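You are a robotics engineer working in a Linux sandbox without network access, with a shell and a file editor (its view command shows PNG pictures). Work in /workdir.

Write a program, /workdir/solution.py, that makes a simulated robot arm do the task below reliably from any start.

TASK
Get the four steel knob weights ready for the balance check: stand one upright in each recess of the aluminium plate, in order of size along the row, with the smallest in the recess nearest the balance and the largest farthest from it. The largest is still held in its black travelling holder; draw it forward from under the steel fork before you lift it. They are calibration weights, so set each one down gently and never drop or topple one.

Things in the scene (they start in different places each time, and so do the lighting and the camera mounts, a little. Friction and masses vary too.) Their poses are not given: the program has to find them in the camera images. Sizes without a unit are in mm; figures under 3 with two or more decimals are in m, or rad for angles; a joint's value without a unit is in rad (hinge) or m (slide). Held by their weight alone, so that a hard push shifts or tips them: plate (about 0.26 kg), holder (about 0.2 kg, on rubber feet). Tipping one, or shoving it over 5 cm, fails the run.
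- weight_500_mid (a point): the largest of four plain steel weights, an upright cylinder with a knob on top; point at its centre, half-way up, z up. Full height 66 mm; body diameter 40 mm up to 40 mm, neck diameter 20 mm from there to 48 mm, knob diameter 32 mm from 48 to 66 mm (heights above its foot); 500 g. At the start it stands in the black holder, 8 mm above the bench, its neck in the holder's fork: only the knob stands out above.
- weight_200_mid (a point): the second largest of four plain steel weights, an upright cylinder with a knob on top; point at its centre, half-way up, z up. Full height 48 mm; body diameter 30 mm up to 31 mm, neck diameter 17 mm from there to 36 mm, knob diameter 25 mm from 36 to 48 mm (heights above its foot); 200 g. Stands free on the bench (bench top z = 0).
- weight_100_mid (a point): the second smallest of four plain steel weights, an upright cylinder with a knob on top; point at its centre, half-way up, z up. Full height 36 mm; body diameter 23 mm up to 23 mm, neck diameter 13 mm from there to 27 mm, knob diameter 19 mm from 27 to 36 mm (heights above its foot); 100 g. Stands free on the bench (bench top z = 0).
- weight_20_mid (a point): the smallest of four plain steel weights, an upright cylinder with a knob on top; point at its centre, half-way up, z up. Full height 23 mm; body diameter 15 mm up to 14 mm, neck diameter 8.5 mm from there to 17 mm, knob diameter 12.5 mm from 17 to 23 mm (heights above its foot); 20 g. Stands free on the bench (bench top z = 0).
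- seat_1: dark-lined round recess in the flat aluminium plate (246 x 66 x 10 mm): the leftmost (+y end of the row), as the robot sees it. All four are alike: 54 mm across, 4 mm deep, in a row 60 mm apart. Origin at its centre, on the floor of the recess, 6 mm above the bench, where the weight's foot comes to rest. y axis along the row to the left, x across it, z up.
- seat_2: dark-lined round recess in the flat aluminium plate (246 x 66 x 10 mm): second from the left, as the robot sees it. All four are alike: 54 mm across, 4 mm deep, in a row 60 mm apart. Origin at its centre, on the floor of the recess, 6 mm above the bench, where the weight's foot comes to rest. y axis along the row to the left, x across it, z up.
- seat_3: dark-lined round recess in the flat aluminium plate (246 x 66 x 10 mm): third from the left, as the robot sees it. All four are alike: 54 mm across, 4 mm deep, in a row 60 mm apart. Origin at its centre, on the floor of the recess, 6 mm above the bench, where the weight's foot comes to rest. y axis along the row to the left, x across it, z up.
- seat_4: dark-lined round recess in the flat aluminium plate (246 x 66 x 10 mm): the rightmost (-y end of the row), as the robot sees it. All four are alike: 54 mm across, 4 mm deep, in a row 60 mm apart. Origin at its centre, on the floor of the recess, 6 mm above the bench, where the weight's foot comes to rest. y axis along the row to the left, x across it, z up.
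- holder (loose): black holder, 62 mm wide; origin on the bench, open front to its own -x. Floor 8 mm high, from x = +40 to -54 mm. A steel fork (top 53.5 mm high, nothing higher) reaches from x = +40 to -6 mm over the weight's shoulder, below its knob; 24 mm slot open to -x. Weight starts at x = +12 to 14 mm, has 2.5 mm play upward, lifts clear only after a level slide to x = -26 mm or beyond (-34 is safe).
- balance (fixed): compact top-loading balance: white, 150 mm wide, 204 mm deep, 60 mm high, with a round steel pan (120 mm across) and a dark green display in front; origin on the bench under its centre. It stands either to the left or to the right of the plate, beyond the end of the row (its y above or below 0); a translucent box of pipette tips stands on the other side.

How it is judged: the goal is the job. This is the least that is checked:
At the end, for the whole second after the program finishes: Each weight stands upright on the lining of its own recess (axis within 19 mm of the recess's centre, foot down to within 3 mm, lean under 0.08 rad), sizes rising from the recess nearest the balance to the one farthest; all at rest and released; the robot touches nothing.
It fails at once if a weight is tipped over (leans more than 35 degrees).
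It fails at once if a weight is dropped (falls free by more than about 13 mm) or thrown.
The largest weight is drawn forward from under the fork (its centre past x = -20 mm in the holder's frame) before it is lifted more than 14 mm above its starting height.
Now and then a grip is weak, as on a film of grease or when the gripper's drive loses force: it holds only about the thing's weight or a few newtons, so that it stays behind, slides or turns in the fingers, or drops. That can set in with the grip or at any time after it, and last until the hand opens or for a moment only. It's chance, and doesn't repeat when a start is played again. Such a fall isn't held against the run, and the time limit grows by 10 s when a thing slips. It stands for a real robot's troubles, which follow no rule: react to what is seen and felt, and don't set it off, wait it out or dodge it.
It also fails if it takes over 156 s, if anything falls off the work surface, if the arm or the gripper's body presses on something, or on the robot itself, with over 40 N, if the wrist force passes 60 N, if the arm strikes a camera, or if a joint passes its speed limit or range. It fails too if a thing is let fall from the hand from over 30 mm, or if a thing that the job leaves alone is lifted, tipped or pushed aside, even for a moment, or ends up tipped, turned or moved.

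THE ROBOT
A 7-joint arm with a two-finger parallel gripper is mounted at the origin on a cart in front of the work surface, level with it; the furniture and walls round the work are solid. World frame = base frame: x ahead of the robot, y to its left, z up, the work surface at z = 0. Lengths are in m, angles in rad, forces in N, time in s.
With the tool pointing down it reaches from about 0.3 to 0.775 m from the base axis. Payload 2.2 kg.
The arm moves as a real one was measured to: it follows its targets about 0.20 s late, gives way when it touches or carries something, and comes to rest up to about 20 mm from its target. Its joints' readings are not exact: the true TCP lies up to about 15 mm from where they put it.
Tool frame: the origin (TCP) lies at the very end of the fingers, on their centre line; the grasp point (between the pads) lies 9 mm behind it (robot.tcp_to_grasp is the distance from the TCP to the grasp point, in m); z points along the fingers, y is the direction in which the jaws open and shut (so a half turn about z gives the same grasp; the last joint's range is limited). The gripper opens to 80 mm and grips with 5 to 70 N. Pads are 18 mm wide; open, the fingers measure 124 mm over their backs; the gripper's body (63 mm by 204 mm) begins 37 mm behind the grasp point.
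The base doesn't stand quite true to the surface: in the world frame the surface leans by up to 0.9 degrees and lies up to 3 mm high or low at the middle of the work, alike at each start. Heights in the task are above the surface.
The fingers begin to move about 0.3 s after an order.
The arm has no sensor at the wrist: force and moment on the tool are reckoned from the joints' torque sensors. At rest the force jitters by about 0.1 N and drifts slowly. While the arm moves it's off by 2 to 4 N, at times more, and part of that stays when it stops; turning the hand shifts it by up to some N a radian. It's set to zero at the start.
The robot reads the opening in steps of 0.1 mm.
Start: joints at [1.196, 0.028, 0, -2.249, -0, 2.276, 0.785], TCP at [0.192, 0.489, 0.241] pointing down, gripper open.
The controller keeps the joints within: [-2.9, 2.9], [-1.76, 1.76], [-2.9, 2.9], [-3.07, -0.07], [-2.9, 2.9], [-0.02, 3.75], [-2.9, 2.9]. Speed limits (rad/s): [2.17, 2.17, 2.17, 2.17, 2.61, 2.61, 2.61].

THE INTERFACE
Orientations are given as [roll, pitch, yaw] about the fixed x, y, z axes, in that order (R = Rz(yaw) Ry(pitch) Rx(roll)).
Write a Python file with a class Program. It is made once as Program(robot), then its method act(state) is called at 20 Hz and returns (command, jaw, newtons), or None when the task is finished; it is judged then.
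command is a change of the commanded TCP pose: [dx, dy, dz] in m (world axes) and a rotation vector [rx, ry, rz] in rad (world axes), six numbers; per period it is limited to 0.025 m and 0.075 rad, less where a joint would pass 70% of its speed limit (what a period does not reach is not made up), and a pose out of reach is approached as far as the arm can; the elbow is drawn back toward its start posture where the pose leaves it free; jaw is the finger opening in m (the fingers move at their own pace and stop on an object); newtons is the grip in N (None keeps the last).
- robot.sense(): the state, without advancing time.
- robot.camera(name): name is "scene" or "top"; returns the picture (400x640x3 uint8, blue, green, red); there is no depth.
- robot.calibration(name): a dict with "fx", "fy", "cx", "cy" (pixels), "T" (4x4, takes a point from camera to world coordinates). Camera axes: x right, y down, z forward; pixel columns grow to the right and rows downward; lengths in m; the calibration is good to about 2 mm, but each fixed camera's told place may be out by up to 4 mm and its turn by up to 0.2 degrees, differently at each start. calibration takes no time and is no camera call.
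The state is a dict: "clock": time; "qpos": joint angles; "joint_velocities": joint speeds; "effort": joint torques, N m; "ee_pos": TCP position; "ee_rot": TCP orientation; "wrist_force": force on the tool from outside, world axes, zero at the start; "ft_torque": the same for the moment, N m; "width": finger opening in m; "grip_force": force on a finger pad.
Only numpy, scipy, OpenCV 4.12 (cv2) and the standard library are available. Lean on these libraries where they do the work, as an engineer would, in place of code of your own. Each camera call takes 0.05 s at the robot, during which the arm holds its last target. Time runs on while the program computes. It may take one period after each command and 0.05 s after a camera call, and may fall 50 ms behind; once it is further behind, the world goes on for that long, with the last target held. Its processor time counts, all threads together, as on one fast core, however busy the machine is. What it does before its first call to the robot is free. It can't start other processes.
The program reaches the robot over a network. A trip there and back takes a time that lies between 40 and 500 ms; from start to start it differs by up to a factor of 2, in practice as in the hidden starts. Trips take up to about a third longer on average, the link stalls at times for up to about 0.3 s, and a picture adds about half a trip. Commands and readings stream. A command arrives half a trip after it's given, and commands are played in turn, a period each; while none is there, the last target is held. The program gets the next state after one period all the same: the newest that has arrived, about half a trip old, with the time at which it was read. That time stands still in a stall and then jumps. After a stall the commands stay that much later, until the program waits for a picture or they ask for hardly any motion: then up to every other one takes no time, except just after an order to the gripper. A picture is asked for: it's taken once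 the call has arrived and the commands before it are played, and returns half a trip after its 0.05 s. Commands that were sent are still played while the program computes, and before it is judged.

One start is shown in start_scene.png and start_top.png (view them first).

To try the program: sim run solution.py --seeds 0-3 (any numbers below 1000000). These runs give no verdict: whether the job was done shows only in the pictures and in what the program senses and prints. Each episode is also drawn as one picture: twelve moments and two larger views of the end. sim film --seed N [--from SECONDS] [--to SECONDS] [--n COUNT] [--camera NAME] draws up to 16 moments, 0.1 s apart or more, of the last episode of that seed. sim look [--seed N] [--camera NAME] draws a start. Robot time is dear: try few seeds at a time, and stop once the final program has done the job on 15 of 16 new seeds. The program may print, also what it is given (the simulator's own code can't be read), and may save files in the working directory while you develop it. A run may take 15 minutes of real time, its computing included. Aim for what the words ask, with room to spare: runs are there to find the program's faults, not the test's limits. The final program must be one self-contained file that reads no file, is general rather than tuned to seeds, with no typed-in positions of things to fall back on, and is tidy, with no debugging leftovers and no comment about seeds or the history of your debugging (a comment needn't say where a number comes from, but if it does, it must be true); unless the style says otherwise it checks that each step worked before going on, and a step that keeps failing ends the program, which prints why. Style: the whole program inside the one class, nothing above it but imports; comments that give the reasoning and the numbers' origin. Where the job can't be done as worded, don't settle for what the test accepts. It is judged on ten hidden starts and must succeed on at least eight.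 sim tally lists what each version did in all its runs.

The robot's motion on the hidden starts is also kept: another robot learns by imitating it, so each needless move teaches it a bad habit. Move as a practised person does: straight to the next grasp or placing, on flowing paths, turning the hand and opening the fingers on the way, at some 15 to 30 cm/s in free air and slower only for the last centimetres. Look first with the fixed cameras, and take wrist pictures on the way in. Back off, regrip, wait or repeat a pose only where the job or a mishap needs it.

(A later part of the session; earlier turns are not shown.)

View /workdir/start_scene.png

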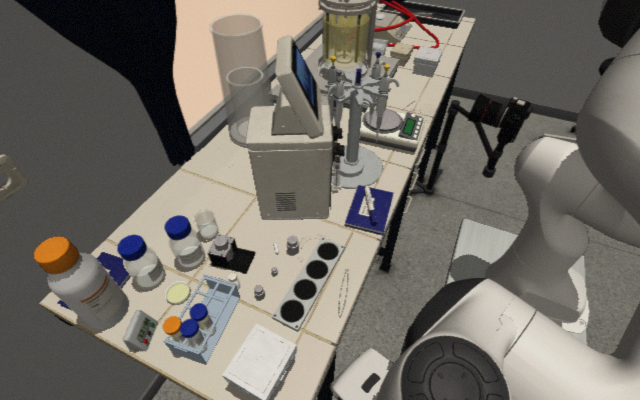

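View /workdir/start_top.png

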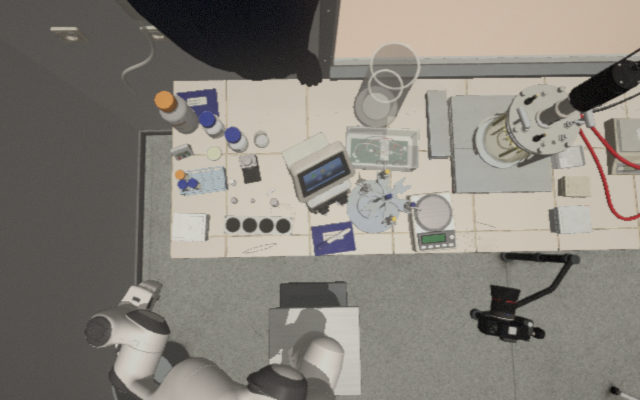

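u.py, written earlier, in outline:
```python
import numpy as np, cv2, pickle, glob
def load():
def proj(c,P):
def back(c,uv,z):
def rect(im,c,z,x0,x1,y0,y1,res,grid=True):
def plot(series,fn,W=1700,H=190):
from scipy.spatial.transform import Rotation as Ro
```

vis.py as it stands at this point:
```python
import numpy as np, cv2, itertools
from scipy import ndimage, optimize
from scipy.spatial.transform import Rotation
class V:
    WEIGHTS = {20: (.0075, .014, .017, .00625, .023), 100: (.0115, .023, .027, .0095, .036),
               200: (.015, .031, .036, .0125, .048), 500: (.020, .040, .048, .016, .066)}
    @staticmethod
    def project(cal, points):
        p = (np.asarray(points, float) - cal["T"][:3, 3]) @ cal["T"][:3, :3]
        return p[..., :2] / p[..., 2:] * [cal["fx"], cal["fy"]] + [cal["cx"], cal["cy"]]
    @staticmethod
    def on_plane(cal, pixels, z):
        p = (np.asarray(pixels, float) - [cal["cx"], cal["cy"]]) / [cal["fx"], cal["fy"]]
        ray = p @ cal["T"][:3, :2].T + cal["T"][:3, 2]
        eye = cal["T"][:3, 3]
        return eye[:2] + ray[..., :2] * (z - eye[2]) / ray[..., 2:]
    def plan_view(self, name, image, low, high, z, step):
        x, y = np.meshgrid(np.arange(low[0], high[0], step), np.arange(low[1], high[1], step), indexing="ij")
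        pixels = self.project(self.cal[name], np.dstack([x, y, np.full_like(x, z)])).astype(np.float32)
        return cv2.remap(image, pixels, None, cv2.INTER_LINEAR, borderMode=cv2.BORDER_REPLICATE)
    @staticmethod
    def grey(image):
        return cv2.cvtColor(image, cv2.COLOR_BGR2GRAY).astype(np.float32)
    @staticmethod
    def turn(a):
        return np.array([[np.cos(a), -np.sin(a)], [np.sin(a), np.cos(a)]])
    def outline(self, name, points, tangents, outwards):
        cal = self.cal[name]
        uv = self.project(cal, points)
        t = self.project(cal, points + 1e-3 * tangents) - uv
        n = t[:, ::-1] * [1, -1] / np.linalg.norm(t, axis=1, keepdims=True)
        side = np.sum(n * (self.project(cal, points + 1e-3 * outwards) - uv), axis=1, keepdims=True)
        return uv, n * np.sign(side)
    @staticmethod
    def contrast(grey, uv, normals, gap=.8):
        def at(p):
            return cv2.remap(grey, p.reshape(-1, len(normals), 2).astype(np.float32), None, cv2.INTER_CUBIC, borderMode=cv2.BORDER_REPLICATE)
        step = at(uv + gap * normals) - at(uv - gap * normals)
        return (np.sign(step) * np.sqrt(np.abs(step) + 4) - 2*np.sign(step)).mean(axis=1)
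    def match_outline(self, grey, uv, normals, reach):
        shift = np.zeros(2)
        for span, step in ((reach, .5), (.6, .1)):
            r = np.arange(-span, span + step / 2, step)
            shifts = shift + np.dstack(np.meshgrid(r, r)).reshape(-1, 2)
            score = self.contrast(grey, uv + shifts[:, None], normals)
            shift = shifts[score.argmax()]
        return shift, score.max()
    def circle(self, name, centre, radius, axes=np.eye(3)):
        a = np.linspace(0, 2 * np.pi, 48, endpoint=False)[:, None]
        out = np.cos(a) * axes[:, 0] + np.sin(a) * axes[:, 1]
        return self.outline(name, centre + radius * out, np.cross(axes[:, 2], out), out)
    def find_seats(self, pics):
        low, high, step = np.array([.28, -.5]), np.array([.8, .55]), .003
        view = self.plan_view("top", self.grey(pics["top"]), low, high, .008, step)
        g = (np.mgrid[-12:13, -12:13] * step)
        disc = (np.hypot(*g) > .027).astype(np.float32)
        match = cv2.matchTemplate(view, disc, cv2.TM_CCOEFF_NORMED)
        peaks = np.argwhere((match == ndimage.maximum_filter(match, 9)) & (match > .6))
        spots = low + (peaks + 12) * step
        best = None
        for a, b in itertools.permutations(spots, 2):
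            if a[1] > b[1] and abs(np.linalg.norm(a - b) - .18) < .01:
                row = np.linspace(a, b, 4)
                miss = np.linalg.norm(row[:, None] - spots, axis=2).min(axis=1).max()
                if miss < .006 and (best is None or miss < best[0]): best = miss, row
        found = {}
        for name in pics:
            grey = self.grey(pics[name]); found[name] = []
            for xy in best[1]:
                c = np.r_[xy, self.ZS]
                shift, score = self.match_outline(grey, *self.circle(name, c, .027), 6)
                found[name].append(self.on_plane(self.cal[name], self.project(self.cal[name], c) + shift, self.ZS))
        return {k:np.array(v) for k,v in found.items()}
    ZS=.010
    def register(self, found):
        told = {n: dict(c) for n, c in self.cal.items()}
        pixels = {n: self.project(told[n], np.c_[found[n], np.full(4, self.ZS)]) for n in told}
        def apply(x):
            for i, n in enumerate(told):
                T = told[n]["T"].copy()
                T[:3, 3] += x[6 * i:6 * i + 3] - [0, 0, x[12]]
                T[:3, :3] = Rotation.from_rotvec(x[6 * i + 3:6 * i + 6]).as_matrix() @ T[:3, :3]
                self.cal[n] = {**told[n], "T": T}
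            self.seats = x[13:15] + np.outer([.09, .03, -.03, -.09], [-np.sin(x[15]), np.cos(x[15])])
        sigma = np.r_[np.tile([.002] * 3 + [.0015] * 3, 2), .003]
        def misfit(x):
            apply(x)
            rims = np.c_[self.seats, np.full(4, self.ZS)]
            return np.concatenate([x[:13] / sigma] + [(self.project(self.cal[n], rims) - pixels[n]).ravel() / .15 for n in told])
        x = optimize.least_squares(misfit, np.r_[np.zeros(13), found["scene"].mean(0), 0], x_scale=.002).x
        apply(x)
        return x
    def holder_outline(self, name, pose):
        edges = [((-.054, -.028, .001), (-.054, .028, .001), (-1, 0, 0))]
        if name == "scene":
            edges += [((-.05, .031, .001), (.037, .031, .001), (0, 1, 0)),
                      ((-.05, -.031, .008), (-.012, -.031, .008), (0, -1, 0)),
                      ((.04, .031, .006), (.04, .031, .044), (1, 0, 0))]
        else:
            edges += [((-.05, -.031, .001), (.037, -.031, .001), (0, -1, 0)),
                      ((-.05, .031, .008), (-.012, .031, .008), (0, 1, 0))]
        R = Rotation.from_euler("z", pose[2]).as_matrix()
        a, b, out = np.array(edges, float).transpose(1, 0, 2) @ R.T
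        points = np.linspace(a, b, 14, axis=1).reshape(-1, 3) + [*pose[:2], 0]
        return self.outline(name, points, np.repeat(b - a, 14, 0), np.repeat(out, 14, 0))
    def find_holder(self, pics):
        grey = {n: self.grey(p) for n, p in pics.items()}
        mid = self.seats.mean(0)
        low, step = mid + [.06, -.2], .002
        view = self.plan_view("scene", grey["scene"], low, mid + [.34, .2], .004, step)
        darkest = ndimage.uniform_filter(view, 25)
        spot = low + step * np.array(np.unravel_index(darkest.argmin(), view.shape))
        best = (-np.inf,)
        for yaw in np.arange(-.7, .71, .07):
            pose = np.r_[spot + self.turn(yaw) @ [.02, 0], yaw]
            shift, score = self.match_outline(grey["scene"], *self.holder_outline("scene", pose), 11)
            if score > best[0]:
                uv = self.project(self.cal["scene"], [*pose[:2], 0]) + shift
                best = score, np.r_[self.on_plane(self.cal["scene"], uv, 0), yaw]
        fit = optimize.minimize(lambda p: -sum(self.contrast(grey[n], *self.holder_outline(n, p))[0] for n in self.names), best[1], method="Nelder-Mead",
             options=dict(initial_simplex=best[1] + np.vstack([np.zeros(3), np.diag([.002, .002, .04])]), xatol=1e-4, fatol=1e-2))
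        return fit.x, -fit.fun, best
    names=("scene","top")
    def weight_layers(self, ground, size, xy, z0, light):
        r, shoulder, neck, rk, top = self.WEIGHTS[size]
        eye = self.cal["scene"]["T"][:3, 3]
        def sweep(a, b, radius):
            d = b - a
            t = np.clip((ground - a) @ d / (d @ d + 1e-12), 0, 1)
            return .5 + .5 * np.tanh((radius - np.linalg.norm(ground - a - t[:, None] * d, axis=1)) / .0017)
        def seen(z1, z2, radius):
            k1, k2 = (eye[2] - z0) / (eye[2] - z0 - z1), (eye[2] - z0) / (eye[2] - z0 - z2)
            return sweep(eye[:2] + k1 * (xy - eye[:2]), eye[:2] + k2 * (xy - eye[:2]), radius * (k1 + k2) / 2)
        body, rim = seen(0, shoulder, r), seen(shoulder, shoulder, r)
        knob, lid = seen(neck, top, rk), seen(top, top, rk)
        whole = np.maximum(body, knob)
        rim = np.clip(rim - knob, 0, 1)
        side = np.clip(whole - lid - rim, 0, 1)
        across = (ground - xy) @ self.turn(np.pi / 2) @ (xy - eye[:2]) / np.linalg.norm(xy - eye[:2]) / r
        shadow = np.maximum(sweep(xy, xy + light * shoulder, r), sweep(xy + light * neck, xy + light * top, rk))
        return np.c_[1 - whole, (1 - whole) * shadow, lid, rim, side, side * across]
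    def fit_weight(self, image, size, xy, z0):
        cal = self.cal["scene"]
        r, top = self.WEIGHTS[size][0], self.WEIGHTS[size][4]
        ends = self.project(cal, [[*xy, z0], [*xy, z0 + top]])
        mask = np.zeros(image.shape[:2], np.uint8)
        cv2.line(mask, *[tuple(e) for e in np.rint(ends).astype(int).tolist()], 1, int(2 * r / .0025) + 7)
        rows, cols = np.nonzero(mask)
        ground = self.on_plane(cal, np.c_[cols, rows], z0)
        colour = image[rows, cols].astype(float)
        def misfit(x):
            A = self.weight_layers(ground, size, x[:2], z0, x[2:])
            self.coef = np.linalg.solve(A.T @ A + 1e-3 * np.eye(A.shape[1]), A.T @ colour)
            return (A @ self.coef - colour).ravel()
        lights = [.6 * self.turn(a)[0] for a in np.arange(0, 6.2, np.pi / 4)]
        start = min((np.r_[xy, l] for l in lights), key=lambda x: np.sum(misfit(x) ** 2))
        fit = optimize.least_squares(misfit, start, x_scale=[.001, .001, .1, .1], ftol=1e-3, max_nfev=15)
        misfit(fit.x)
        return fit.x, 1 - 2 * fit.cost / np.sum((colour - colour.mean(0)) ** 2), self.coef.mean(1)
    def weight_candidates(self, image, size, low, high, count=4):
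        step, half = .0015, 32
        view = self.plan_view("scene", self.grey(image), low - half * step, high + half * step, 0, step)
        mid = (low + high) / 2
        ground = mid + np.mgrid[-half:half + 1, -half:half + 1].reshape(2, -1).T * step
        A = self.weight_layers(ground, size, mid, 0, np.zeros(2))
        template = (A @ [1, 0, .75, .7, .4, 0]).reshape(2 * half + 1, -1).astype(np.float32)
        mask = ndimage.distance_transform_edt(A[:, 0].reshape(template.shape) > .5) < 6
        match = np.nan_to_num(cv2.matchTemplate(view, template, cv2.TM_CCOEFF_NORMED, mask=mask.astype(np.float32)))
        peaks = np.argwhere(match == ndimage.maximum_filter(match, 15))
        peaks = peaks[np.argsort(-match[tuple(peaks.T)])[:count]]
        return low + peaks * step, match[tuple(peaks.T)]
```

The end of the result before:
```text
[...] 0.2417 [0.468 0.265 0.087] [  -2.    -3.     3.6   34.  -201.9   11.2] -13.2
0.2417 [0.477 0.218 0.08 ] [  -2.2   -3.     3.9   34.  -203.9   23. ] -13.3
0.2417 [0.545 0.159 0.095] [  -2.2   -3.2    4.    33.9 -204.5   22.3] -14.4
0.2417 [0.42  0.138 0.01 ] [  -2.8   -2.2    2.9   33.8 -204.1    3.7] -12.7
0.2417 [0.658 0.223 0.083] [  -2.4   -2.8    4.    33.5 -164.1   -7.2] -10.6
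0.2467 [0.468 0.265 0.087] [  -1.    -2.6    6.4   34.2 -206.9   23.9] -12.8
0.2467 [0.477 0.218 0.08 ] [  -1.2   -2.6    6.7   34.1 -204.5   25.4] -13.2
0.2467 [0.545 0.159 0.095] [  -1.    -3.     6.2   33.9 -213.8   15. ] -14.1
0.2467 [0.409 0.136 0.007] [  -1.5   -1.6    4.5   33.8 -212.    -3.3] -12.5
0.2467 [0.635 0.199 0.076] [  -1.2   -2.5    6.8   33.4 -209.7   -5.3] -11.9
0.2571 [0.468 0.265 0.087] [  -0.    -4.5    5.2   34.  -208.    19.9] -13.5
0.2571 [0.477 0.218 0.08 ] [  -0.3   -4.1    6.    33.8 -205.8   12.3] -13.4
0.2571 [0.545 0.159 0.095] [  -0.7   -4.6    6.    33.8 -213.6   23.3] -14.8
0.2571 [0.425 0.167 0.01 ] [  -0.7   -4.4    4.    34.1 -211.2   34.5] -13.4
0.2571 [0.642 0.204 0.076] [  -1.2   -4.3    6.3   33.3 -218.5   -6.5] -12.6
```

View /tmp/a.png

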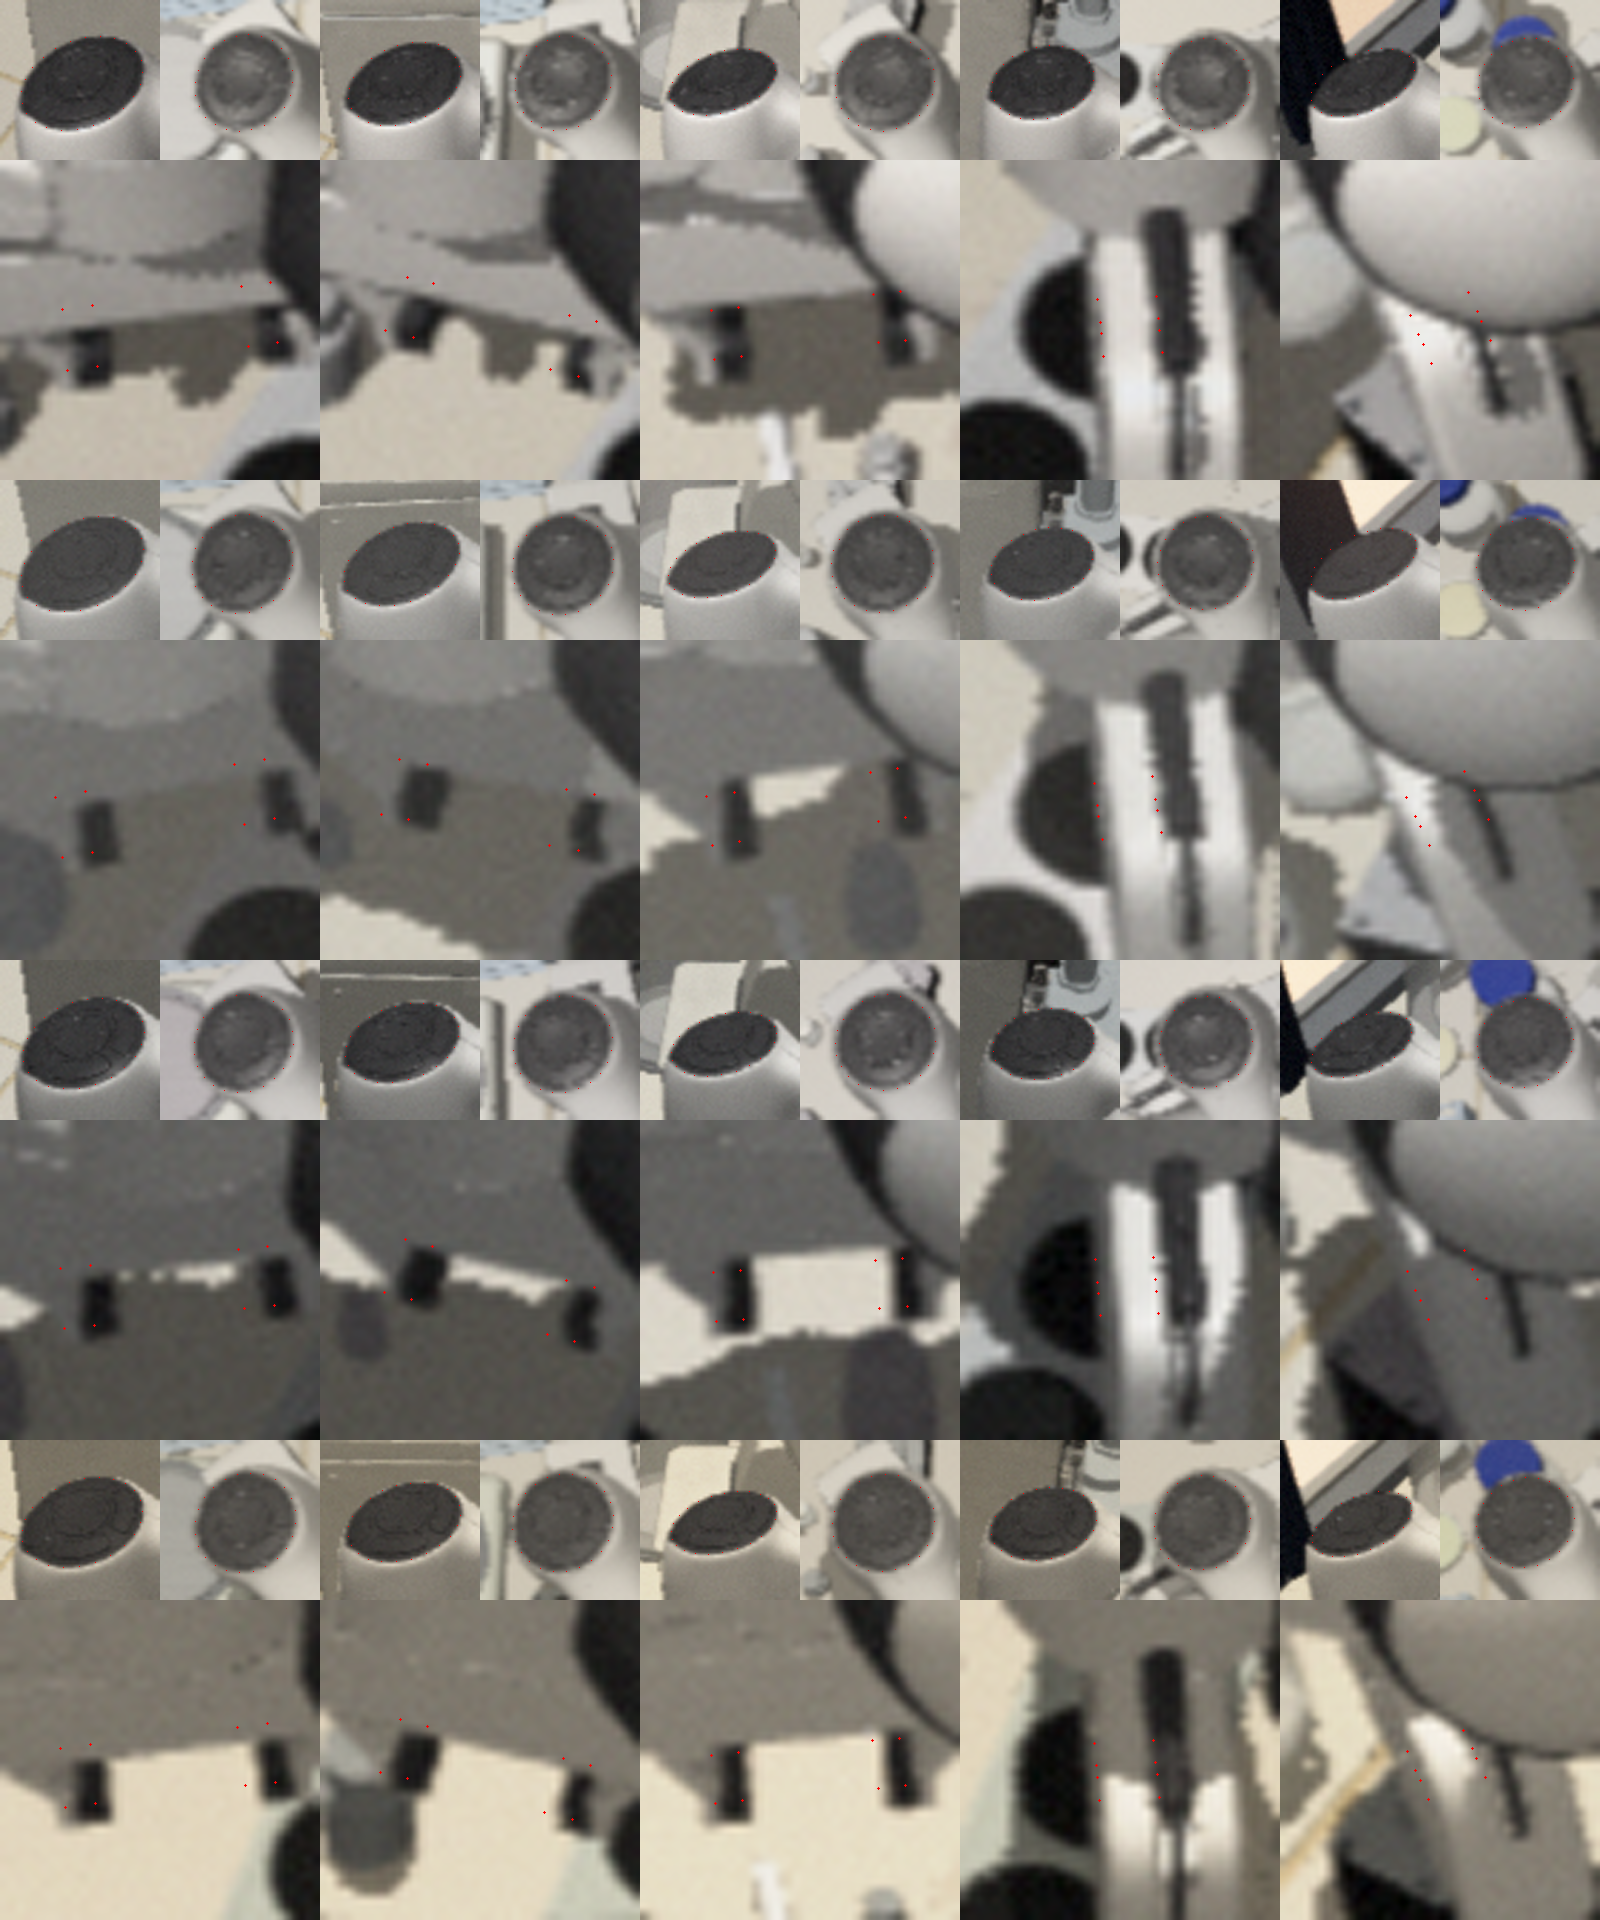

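```bash
cd /workdir; cat > t3.py <<'E'
from u import *;from vis import V
np.set_printoptions(suppress=True,precision=3,linewidth=200)
S=[]
for f in sorted(glob.glob('ex/e2*')):
    log,P=pickle.load(open(f,'rb'));t=np.array([l[0]['clock'] for l in log]);p=np.array([l[0]['ee_pos'] for l in log]);c=np.array([l[1] for l in log]);F=np.array([l[0]['wrist_force'] for l in log])
    i=t>9
    S.append((f,t[i],np.c_[np.where(p[i,0]<.5,np.clip(p[i,2]*1000,0,30),np.clip(p[i,2]*1000-68,0,30)),np.where(p[i,0]<.5,np.clip(c[i,2]*1000,0,30),np.clip(c[i,2]*1000-68,0,30)),F[i,2]]))
plot(S,'/tmp/a.png',H=260)
# bench plane by stereo on fixed flat marks, told calibration
D=load();v=V();pts={'seat':[]}
patches={'cross_a':(.705,.312),'cross_b':(.705,.01),'cross_c':(.41,.012),'stain':(.485,.105),'tweez':(.36,.19),'cross_d':(.41,.313)}
for d in D:
    v.cal={c:d['cal_'+c] for c in('scene','top')};f=v.find_seats({c:d[c] for c in v.cal})
    pts['seat'].append(np.r_[f['scene'].mean(0),(f['top']-f['scene']).mean(0)])
A=np.array(pts['seat']);print('seat',A.mean(0)*1000,A.std(0)*1000/len(A)**.5)
M={c:np.mean([rect(d[c],d['cal_'+c],0,.3,.85,-.15,.55,.001,False).astype(float) for d in D],0).astype(np.uint8) for c in v.cal}
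cv2.imwrite('/tmp/b.png',np.hstack([np.clip((M[c].astype(float)-150)*3.5,0,255).astype(np.uint8) for c in M]))
E
python3 t3.py
```

View /tmp/a.png

View /tmp/b.png

```text
seat [426.605 182.163   2.166  -3.978] [1.862 2.456 0.787 0.534]
```

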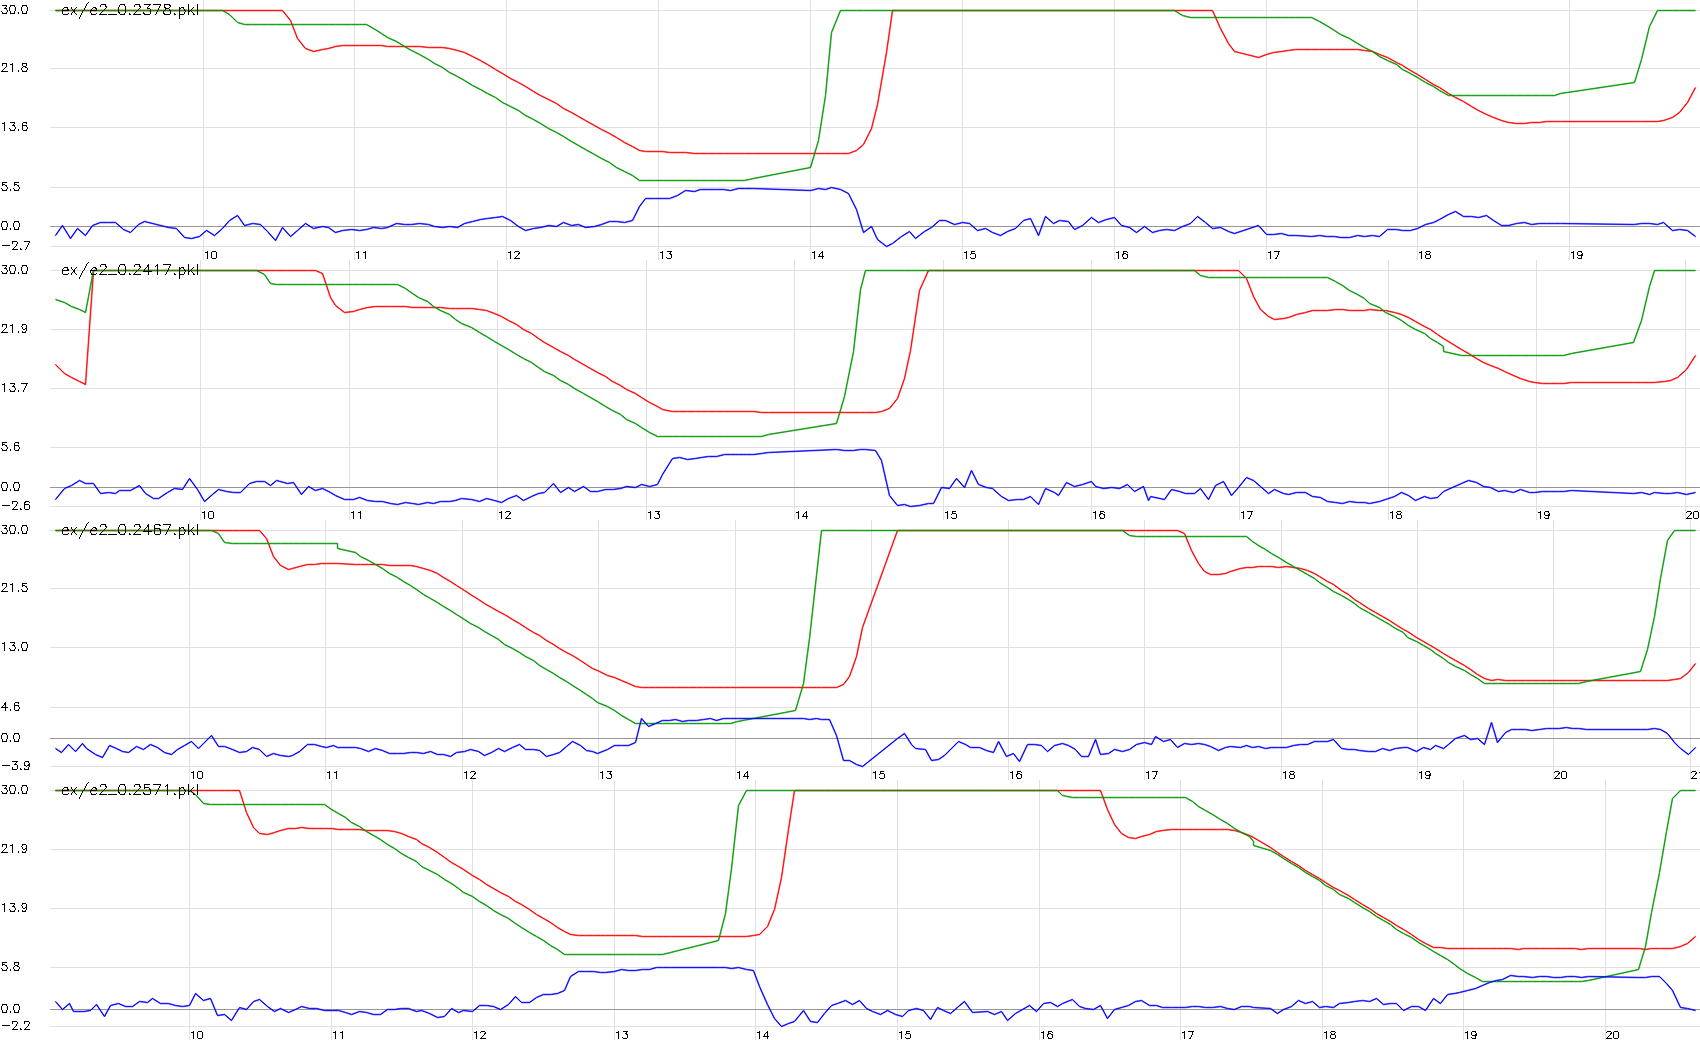

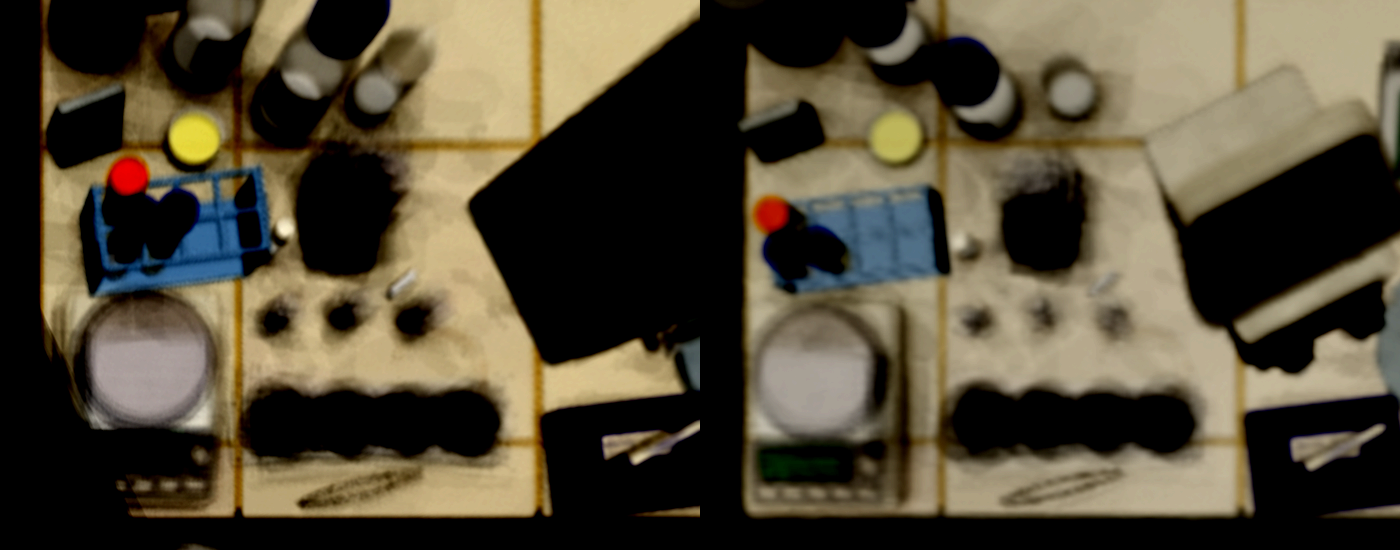

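```bash
cd /workdir; cat > t4.py <<'E'
from u import *;from vis import V
np.set_printoptions(suppress=True,precision=2,linewidth=200)
D=load();v=V()
def line(d,c,x,y,along):
    im=d[c].astype(np.float32);ch=(im[...,2]-im[...,0])/(im[...,2]+im[...,0])
    a=np.arange(-.012,.0121,.001);b=np.arange(-.018,.0181,.0005);A,B=np.meshgrid(a,b)
    P=np.dstack([x+A,y+B,0*A]) if along=='x' else np.dstack([x+B,y+A,0*A])
    pr=cv2.remap(ch,proj(d['cal_'+c],P).astype(np.float32),None,cv2.INTER_LINEAR).mean(1)
    w=np.clip(pr-np.median(pr)-.3*(pr.max()-np.median(pr)),0,None);return (w@b)/w.sum()*1000
def sl(c,x,y):
    T=np.mean([d['cal_'+c]['T'][:3,3] for d in D],0);return (np.array([x,y])-T[:2])/T[2]
for x,y in[(.35,.312),(.49,.312),(.535,.312),(.68,.312),(.35,.011),(.46,.011),(.80,.011)]:
    e=np.array([line(d,'top',x,y,'x')-line(d,'scene',x,y,'x') for d in D]);s=(sl('top',x,y)-sl('scene',x,y))[1]
    if x==.35 and y>.3:e0=e
    print(x,y,'dy',e.mean().round(2),'rel',np.median(e-e0).round(2),'z',((e0.mean()+np.median(e-e0))/s).round(2))
for x,y in[(.705,.13),(.705,.42),(.41,.035),(.41,.335)]:
    e=np.array([line(d,'top',x,y,'y')-line(d,'scene',x,y,'y') for d in D]);s=(sl('top',x,y)-sl('scene',x,y))[0]
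    print(x,y,'dx',np.median(e).round(2),'slope',s.round(2))
A=[]
for d in D:
    v.cal={c:d['cal_'+c] for c in('scene','top')};f=v.find_seats({c:d[c] for c in v.cal});A.append(f['top']-f['scene'])
A=np.array(A)*1000;print(A.mean(0),np.median(A[:,0,1]-e0*0))
E
python3 t4.py
```

```text
0.35 0.312 dy -3.34 rel 0.0 z -5.73
0.49 0.312 dy -3.99 rel -0.61 z -6.77
0.535 0.312 dy -4.2 rel -0.94 z -7.35
0.68 0.312 dy -4.81 rel -1.33 z -8.01
0.35 0.011 dy -2.36 rel 1.05 z -3.01
0.46 0.011 dy -3.0 rel 0.57 z -3.64
0.8 0.011 dy -4.67 rel -1.58 z -6.47
0.705 0.13 dx 2.64 slope -0.37
0.705 0.42 dx 17.74 slope -0.37
0.41 0.035 dx 1.87 slope -0.2
0.41 0.335 dx 0.94 slope -0.2
[[ 2.41 -4.14]
 [ 2.24 -4.09]
 [ 2.07 -3.95]
 [ 1.94 -3.74]] -3.8262973460875678
/workdir/t4.py:5: RuntimeWarning: invalid value encountered in divide
  im=d[c].astype(np.float32);ch=(im[...,2]-im[...,0])/(im[...,2]+im[...,0])
```

```bash
cd /workdir; sed -i 's/ZS=.010/ZS=.009/; s/\* 3, 2), .003\]/* 3, 2), .0005]/' vis.py; cat > t5.py <<'E'
from u import *;from vis import V
from scipy import optimize
np.set_printoptions(suppress=True,precision=1,linewidth=200)
v=V()
B=np.eye(4);B[:3,:3]=Ro.from_rotvec([-.010,.0075,0]).as_matrix();c0=np.array([.5,.2,0]);B[:3,3]=c0+[0,0,-.006]-B[:3,:3]@c0;Bi=np.linalg.inv(B)
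def fkb(q):
    p,R,J=fk(q);return Bi[:3,:3]@p+Bi[:3,3],Bi[:3,:3]@R
def cals(d): return {c:{**d['cal_'+c],'T':Bi@d['cal_'+c]['T']} for c in('scene','top')}
def pads(p,R,w,t=.008):
    near=np.sign(R[:,0]@(v.cal['scene']['T'][:3,3]-p))*.009
    E=[]
    for s in(1,-1):
        E+=[((near,s*w,-.002),(near,s*w,-.016),(0,-s,0)),((near,s*(w+t),-.002),(near,s*(w+t),-.016),(0,s,0))]+2*[((near,s*(w+.002),0),(near,s*(w+t-.002),0),(0,0,1))]
    a,b,out=np.array(E,float).transpose(1,0,2)@R.T
    return v.outline('scene',np.linspace(a,b,4,axis=1).reshape(-1,3)+p,np.repeat(b-a,4,0),np.repeat(out,4,0))
if __name__=='__main__':
  for f in sorted(glob.glob('ex/e2*')):
    log,P=pickle.load(open(f,'rb'));d=P[0];v.cal=cals(d)
    x=v.register(v.find_seats({c:d[c] for c in v.cal}));print(f,x[:13]*1000)
    for i,d in enumerate(P[1:]):
        q=d['st']['qpos'];p,R=fkb(q);R6=R@Ro.from_euler('z',np.pi/4-q[6]).as_matrix();G={c:v.grey(d[c]) for c in v.cal};rays=[];C=p+R6@[0,0,-.295]
        for c in G:
            sh,sc=v.match_outline(G[c],*v.circle(c,C,.0338,R6@Ro.from_rotvec([0,-.207,0]).as_matrix()),12);rays.append(v.project(v.cal[c],C)+sh)
        r=optimize.least_squares(lambda e:np.concatenate([v.project(v.cal[c],C+e)-r for c,r in zip(G,rays)]),np.zeros(3))
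        s=''
        if i<3:
            sh,sc=v.match_outline(G['scene'],*pads(p,R,d['st']['width']/2),6)
            z=p[2]+r.x[2];s=('pads',(v.on_plane(v.cal['scene'],v.project(v.cal['scene'],p)+sh,z)-p[:2])*1000,round(float(sc),1))
        else: s=('touch dz',round((.006 if i==3 else .074)*1000-p[2]*1000,1))
        print('  ',p*1000,'cap',r.x*1000,'res',round(np.linalg.norm(r.fun),2),s)
E
python3 t5.py
```

```text
ex/e2_0.2378.pkl [ 1.2 -0.7  1.8 -0.9 -0.7  0.  -1.2  0.7 -0.5  0.4  1.   0.3 -0.1]
   [467.3 264.3  93.2] cap [-1.4  3.8 -9.5] res 0.46 ('pads', array([-4.5,  1.3]), 7.2)
   [476.  217.5  86.4] cap [ -1.    3.3 -10.4] res 0.46 ('pads', array([-4.4,  0.3]), 7.9)
   [543.8 157.9 101.3] cap [-0.7  3.7 -9.7] res 0.45 ('pads', array([-3.7,  3.2]), 5.0)
   [410.1 142.6  14.9] cap [-1.4  3.5 -8.1] res 0.14 ('touch dz', np.float64(-8.9))
   [652.2 212.6  89.8] cap [ -0.6   4.  -10.1] res 0.22 ('touch dz', np.float64(-15.8))
ex/e2_0.2417.pkl [ 2.   0.5 -0.   0.2 -0.9  0.7 -2.  -0.5 -0.3 -0.4  1.6 -0.   0. ]
   [467.3 264.3  93.2] cap [-2.2  0.8 -7.8] res 0.21 ('pads', array([-6.2, -1.8]), 4.6)
   [476.  217.5  86.4] cap [-2.4  0.9 -7.9] res 0.34 ('pads', array([-6.6, -1.4]), 4.3)
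   [543.8 157.9 101.3] cap [-1.8  1.  -8. ] res 0.32 ('pads', array([-5.3, -0.3]), 4.6)
   [420.3 138.2  15.1] cap [-2.7  0.1 -7.2] res 0.19 ('touch dz', np.float64(-9.1))
   [657.8 222.4  89.9] cap [-1.5  0.9 -8.7] res 0.03 ('touch dz', np.float64(-15.9))
ex/e2_0.2467.pkl [-0.6 -1.  -1.   0.2  0.4 -0.4  0.6  1.  -0.6  0.7 -0.5  0.1  0.1]
   [467.3 264.3  93.2] cap [-1.3  0.7 -9.8] res 0.45 ('pads', array([-4.2, -3.2]), 4.8)
   [476.  217.4  86.4] cap [-1.2  0.7 -9.9] res 0.29 ('pads', array([-4.7, -3.1]), 4.4)
   [543.8 157.9 101.3] cap [-0.3  1.  -9.3] res 0.39 ('pads', array([-2.9, -2.5]), 8.0)
   [409.  135.4  12. ] cap [-1.1 -0.4 -8.4] res 0.33 ('touch dz', np.float64(-6.0))
   [634.  198.1  83.4] cap [ -0.1   0.9 -10.1] res 0.1 ('touch dz', np.float64(-9.4))
ex/e2_0.2571.pkl [-1.3  1.3  0.5  0.1  0.5 -0.2  1.3 -1.3 -0.4 -1.2 -1.1 -0.2 -0. ]
   [467.3 264.3  93.2] cap [ -1.4   3.1 -10.1] res 0.29 ('pads', array([-4.5, -0.4]), 9.0)
   [476.  217.5  86.4] cap [ -1.2   2.9 -10.6] res 0.13 ('pads', array([-5.4, -0.9]), 7.2)
   [543.8 157.9 101.3] cap [ -0.9   3.4 -10.5] res 0.29 ('pads', array([-3.2,  1.4]), 9.2)
   [424.7 166.8  15.1] cap [-1.4  2.8 -9.1] res 0.29 ('touch dz', np.float64(-9.1))
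   [641.7 203.   83.4] cap [ -1.4   3.3 -10.7] res 0.09 ('touch dz', np.float64(-9.4))
```

```bash
cd /workdir; cat > dyn.py <<'E'
from u import *
from scipy import optimize
import sys
np.set_printoptions(suppress=True,precision=3,linewidth=200)
def prep(log):
    # split into stretches between pictures / stalls; command k is played at t0+k*.05 in each
    t=np.array([l[0]['clock'] for l in log]);q=np.array([l[0]['qpos'] for l in log])
    n=len(log);qc=np.zeros((n,7));JJ=[];JT=[]
    for k,l in enumerate(log):
        x=q[min(n-1,k+8)].copy()
        for i in range(3):
            p,R,J=fk(x);x+=np.linalg.pinv(J)@np.r_[l[1]-p,(Ro.from_rotvec(l[2])*Ro.from_matrix(R).inv()).as_rotvec()]
        qc[k]=x
    return t,q,qc
def build(log):
    t,q,qc=prep(log);n=len(t)
    # play times
    gaps=np.r_[0,np.where(np.diff(t)>.24)[0]+1,n];tp=np.zeros(n)
    for a,b in zip(gaps[:-1],gaps[1:]):
        tp[a:b]=np.median(t[a:b]-np.arange(b-a)*.05)+np.arange(b-a)*.05
    tp=np.maximum.accumulate(tp)
    T=np.arange(t[0],t[-1],.05);I=lambda tt,Y,x:np.stack([np.interp(x,tt,y) for y in Y.T],-1)
    Q=I(t,q,T);J=np.array([fk(x)[2] for x in Q]);Jf=np.array([fk(x,.107)[2] for x in Q])
    F=I(t,np.array([l[0]['wrist_force'] for l in log]),T)
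    return dict(T=T,tp=tp,qc=qc,Q=Q,J=J,Jf=Jf,F=F)
Kq=np.array([40,30,50,25,35,25,10.]);Dq=np.array([4,6,5,5,3,2,1.]);M=np.array([1.2,1.8,1.,1.,.12,.12,.08])
def unpack(X):
    return dict(kx=X[:,0]*750,kr=X[:,1]*15,dx=X[:,2]*37,dq=X[:,3],F=X[:,4:11],b=X[:,11:18],m=X[:,18],kq=X[:,19:26])
def mats(P,Jf):
    A=Jf[:3].T@Jf[:3];B=Jf[3:].T@Jf[3:];e=lambda a:a[:,None,None]
    return np.eye(7)*(Kq*P['kq'])[:,None]+e(P['kx'])*A+e(P['kr'])*B, e(P['dq'])*np.diag(Dq)+e(P['dx'])*A+2*B
def step(P,K,Dm,q,v,qc,ext=0,dt=.05):
    Mm=P['m'][:,None]*M
    H=Dm+K*dt*.5+np.eye(7)*Mm[:,None]/dt;r=Mm*v/dt+np.einsum('pij,pj->pi',K,qc-q)+P['b']+ext
    v=v.copy()
    for it in range(8):
        for j in range(7):
            g=r[:,j]-np.einsum('pj,pj->p',H[:,j],v)+H[:,j,j]*v[:,j]
            v[:,j]=np.sign(g)*np.maximum(np.abs(g)-P['F'][:,j],0)/H[:,j,j]
    return q+v*dt,v
def sim(X,L,d):
    P=unpack(X);q=np.tile(L['Q'][0],(len(X),1));v=0*q;out=[]
    QC=np.stack([np.stack([np.interp(L['T']-di,L['tp'],y) for y in L['qc'].T],-1) for di in d],1)
    for k in range(len(L['T'])):
        K,Dm=mats(P,L['Jf'][k]);q,v=step(P,K,Dm,q,v,QC[k]);out.append((q-L['Q'][k])@L['J'][k].T)
    return np.array(out).transpose(1,0,2)
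def fit(Ls,x0,fn):
    for L in Ls:
        sp=np.linalg.norm(np.einsum('kij,kj->ki',L['J'][:,:3],np.gradient(L['Q'],axis=0)/.05),axis=1)
        L['w']=(1/(1+sp/.05)*L.get('ok',1))[:,None]*np.array([1,1,1,.2,.2,.03])*1000
    def res(X):
        r=[(sim(X[:,:26],L,X[:,26+i])*L['w']).reshape(len(X),-1) for i,L in enumerate(Ls)]
        return np.hstack(r+[(X[:,:26]-x0[:26])*np.r_[[2]*19,[10]*7]])
    def jac(x):
        h=.02;r=res(np.vstack([x+h*np.eye(len(x)),x-h*np.eye(len(x))]));return ((r[:len(x)]-r[len(x):])/2/h).T
    r=optimize.least_squares(lambda x:res(x[None])[0],x0,jac,loss='soft_l1',max_nfev=25)
    print(unpack(r.x[None]),r.x[26:],np.abs(r.fun).mean());np.save(fn,r.x)
    plot([('res',L['T'],np.clip(sim(r.x[None,:26],L,[r.x[26+i]])[0,:,:3]*1000,-6,6)) for i,L in enumerate(Ls)],'/tmp/a.png',H=250)
if __name__=='__main__':
    Ls=[build(pickle.load(open(f,'rb'))[0]) for f in ['ex/e1_0.pkl','ex/e2_0.2378.pkl','ex/e2_0.2571.pkl']]
    for L in Ls: L['ok']=(L['F'][:,2]<2.2)*(L['T']<(23 if L is Ls[0] else 99))
    fit(Ls,np.r_[1,1,1,1,[.7,.9,.7,.9,.4,.3,.3],np.zeros(7),1,np.ones(7),[.2]*3],'dyn.npy')
E
time OMP_NUM_THREADS=1 python3 dyn.py
```

View /tmp/a.png

```text
{'kx': array([340.338]), 'kr': array([15.444]), 'dx': array([21.932]), 'dq': array([1.469]), 'F': array([[0.25 , 1.159, 0.012, 0.833, 0.309, 0.64 , 0.165]]), 'b': array([[-0.225,  1.923,  0.227, -1.132, -0.312, -0.261, -0.303]]), 'm': array([0.53]), 'kq': array([[0.848, 1.323, 0.645, 1.195, 0.455, 1.059, 0.863]])} [0.249 0.218 0.223] 0.3909210463625744

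real	0m21.708s
user	0m21.555s
sys	0m0.092s
```

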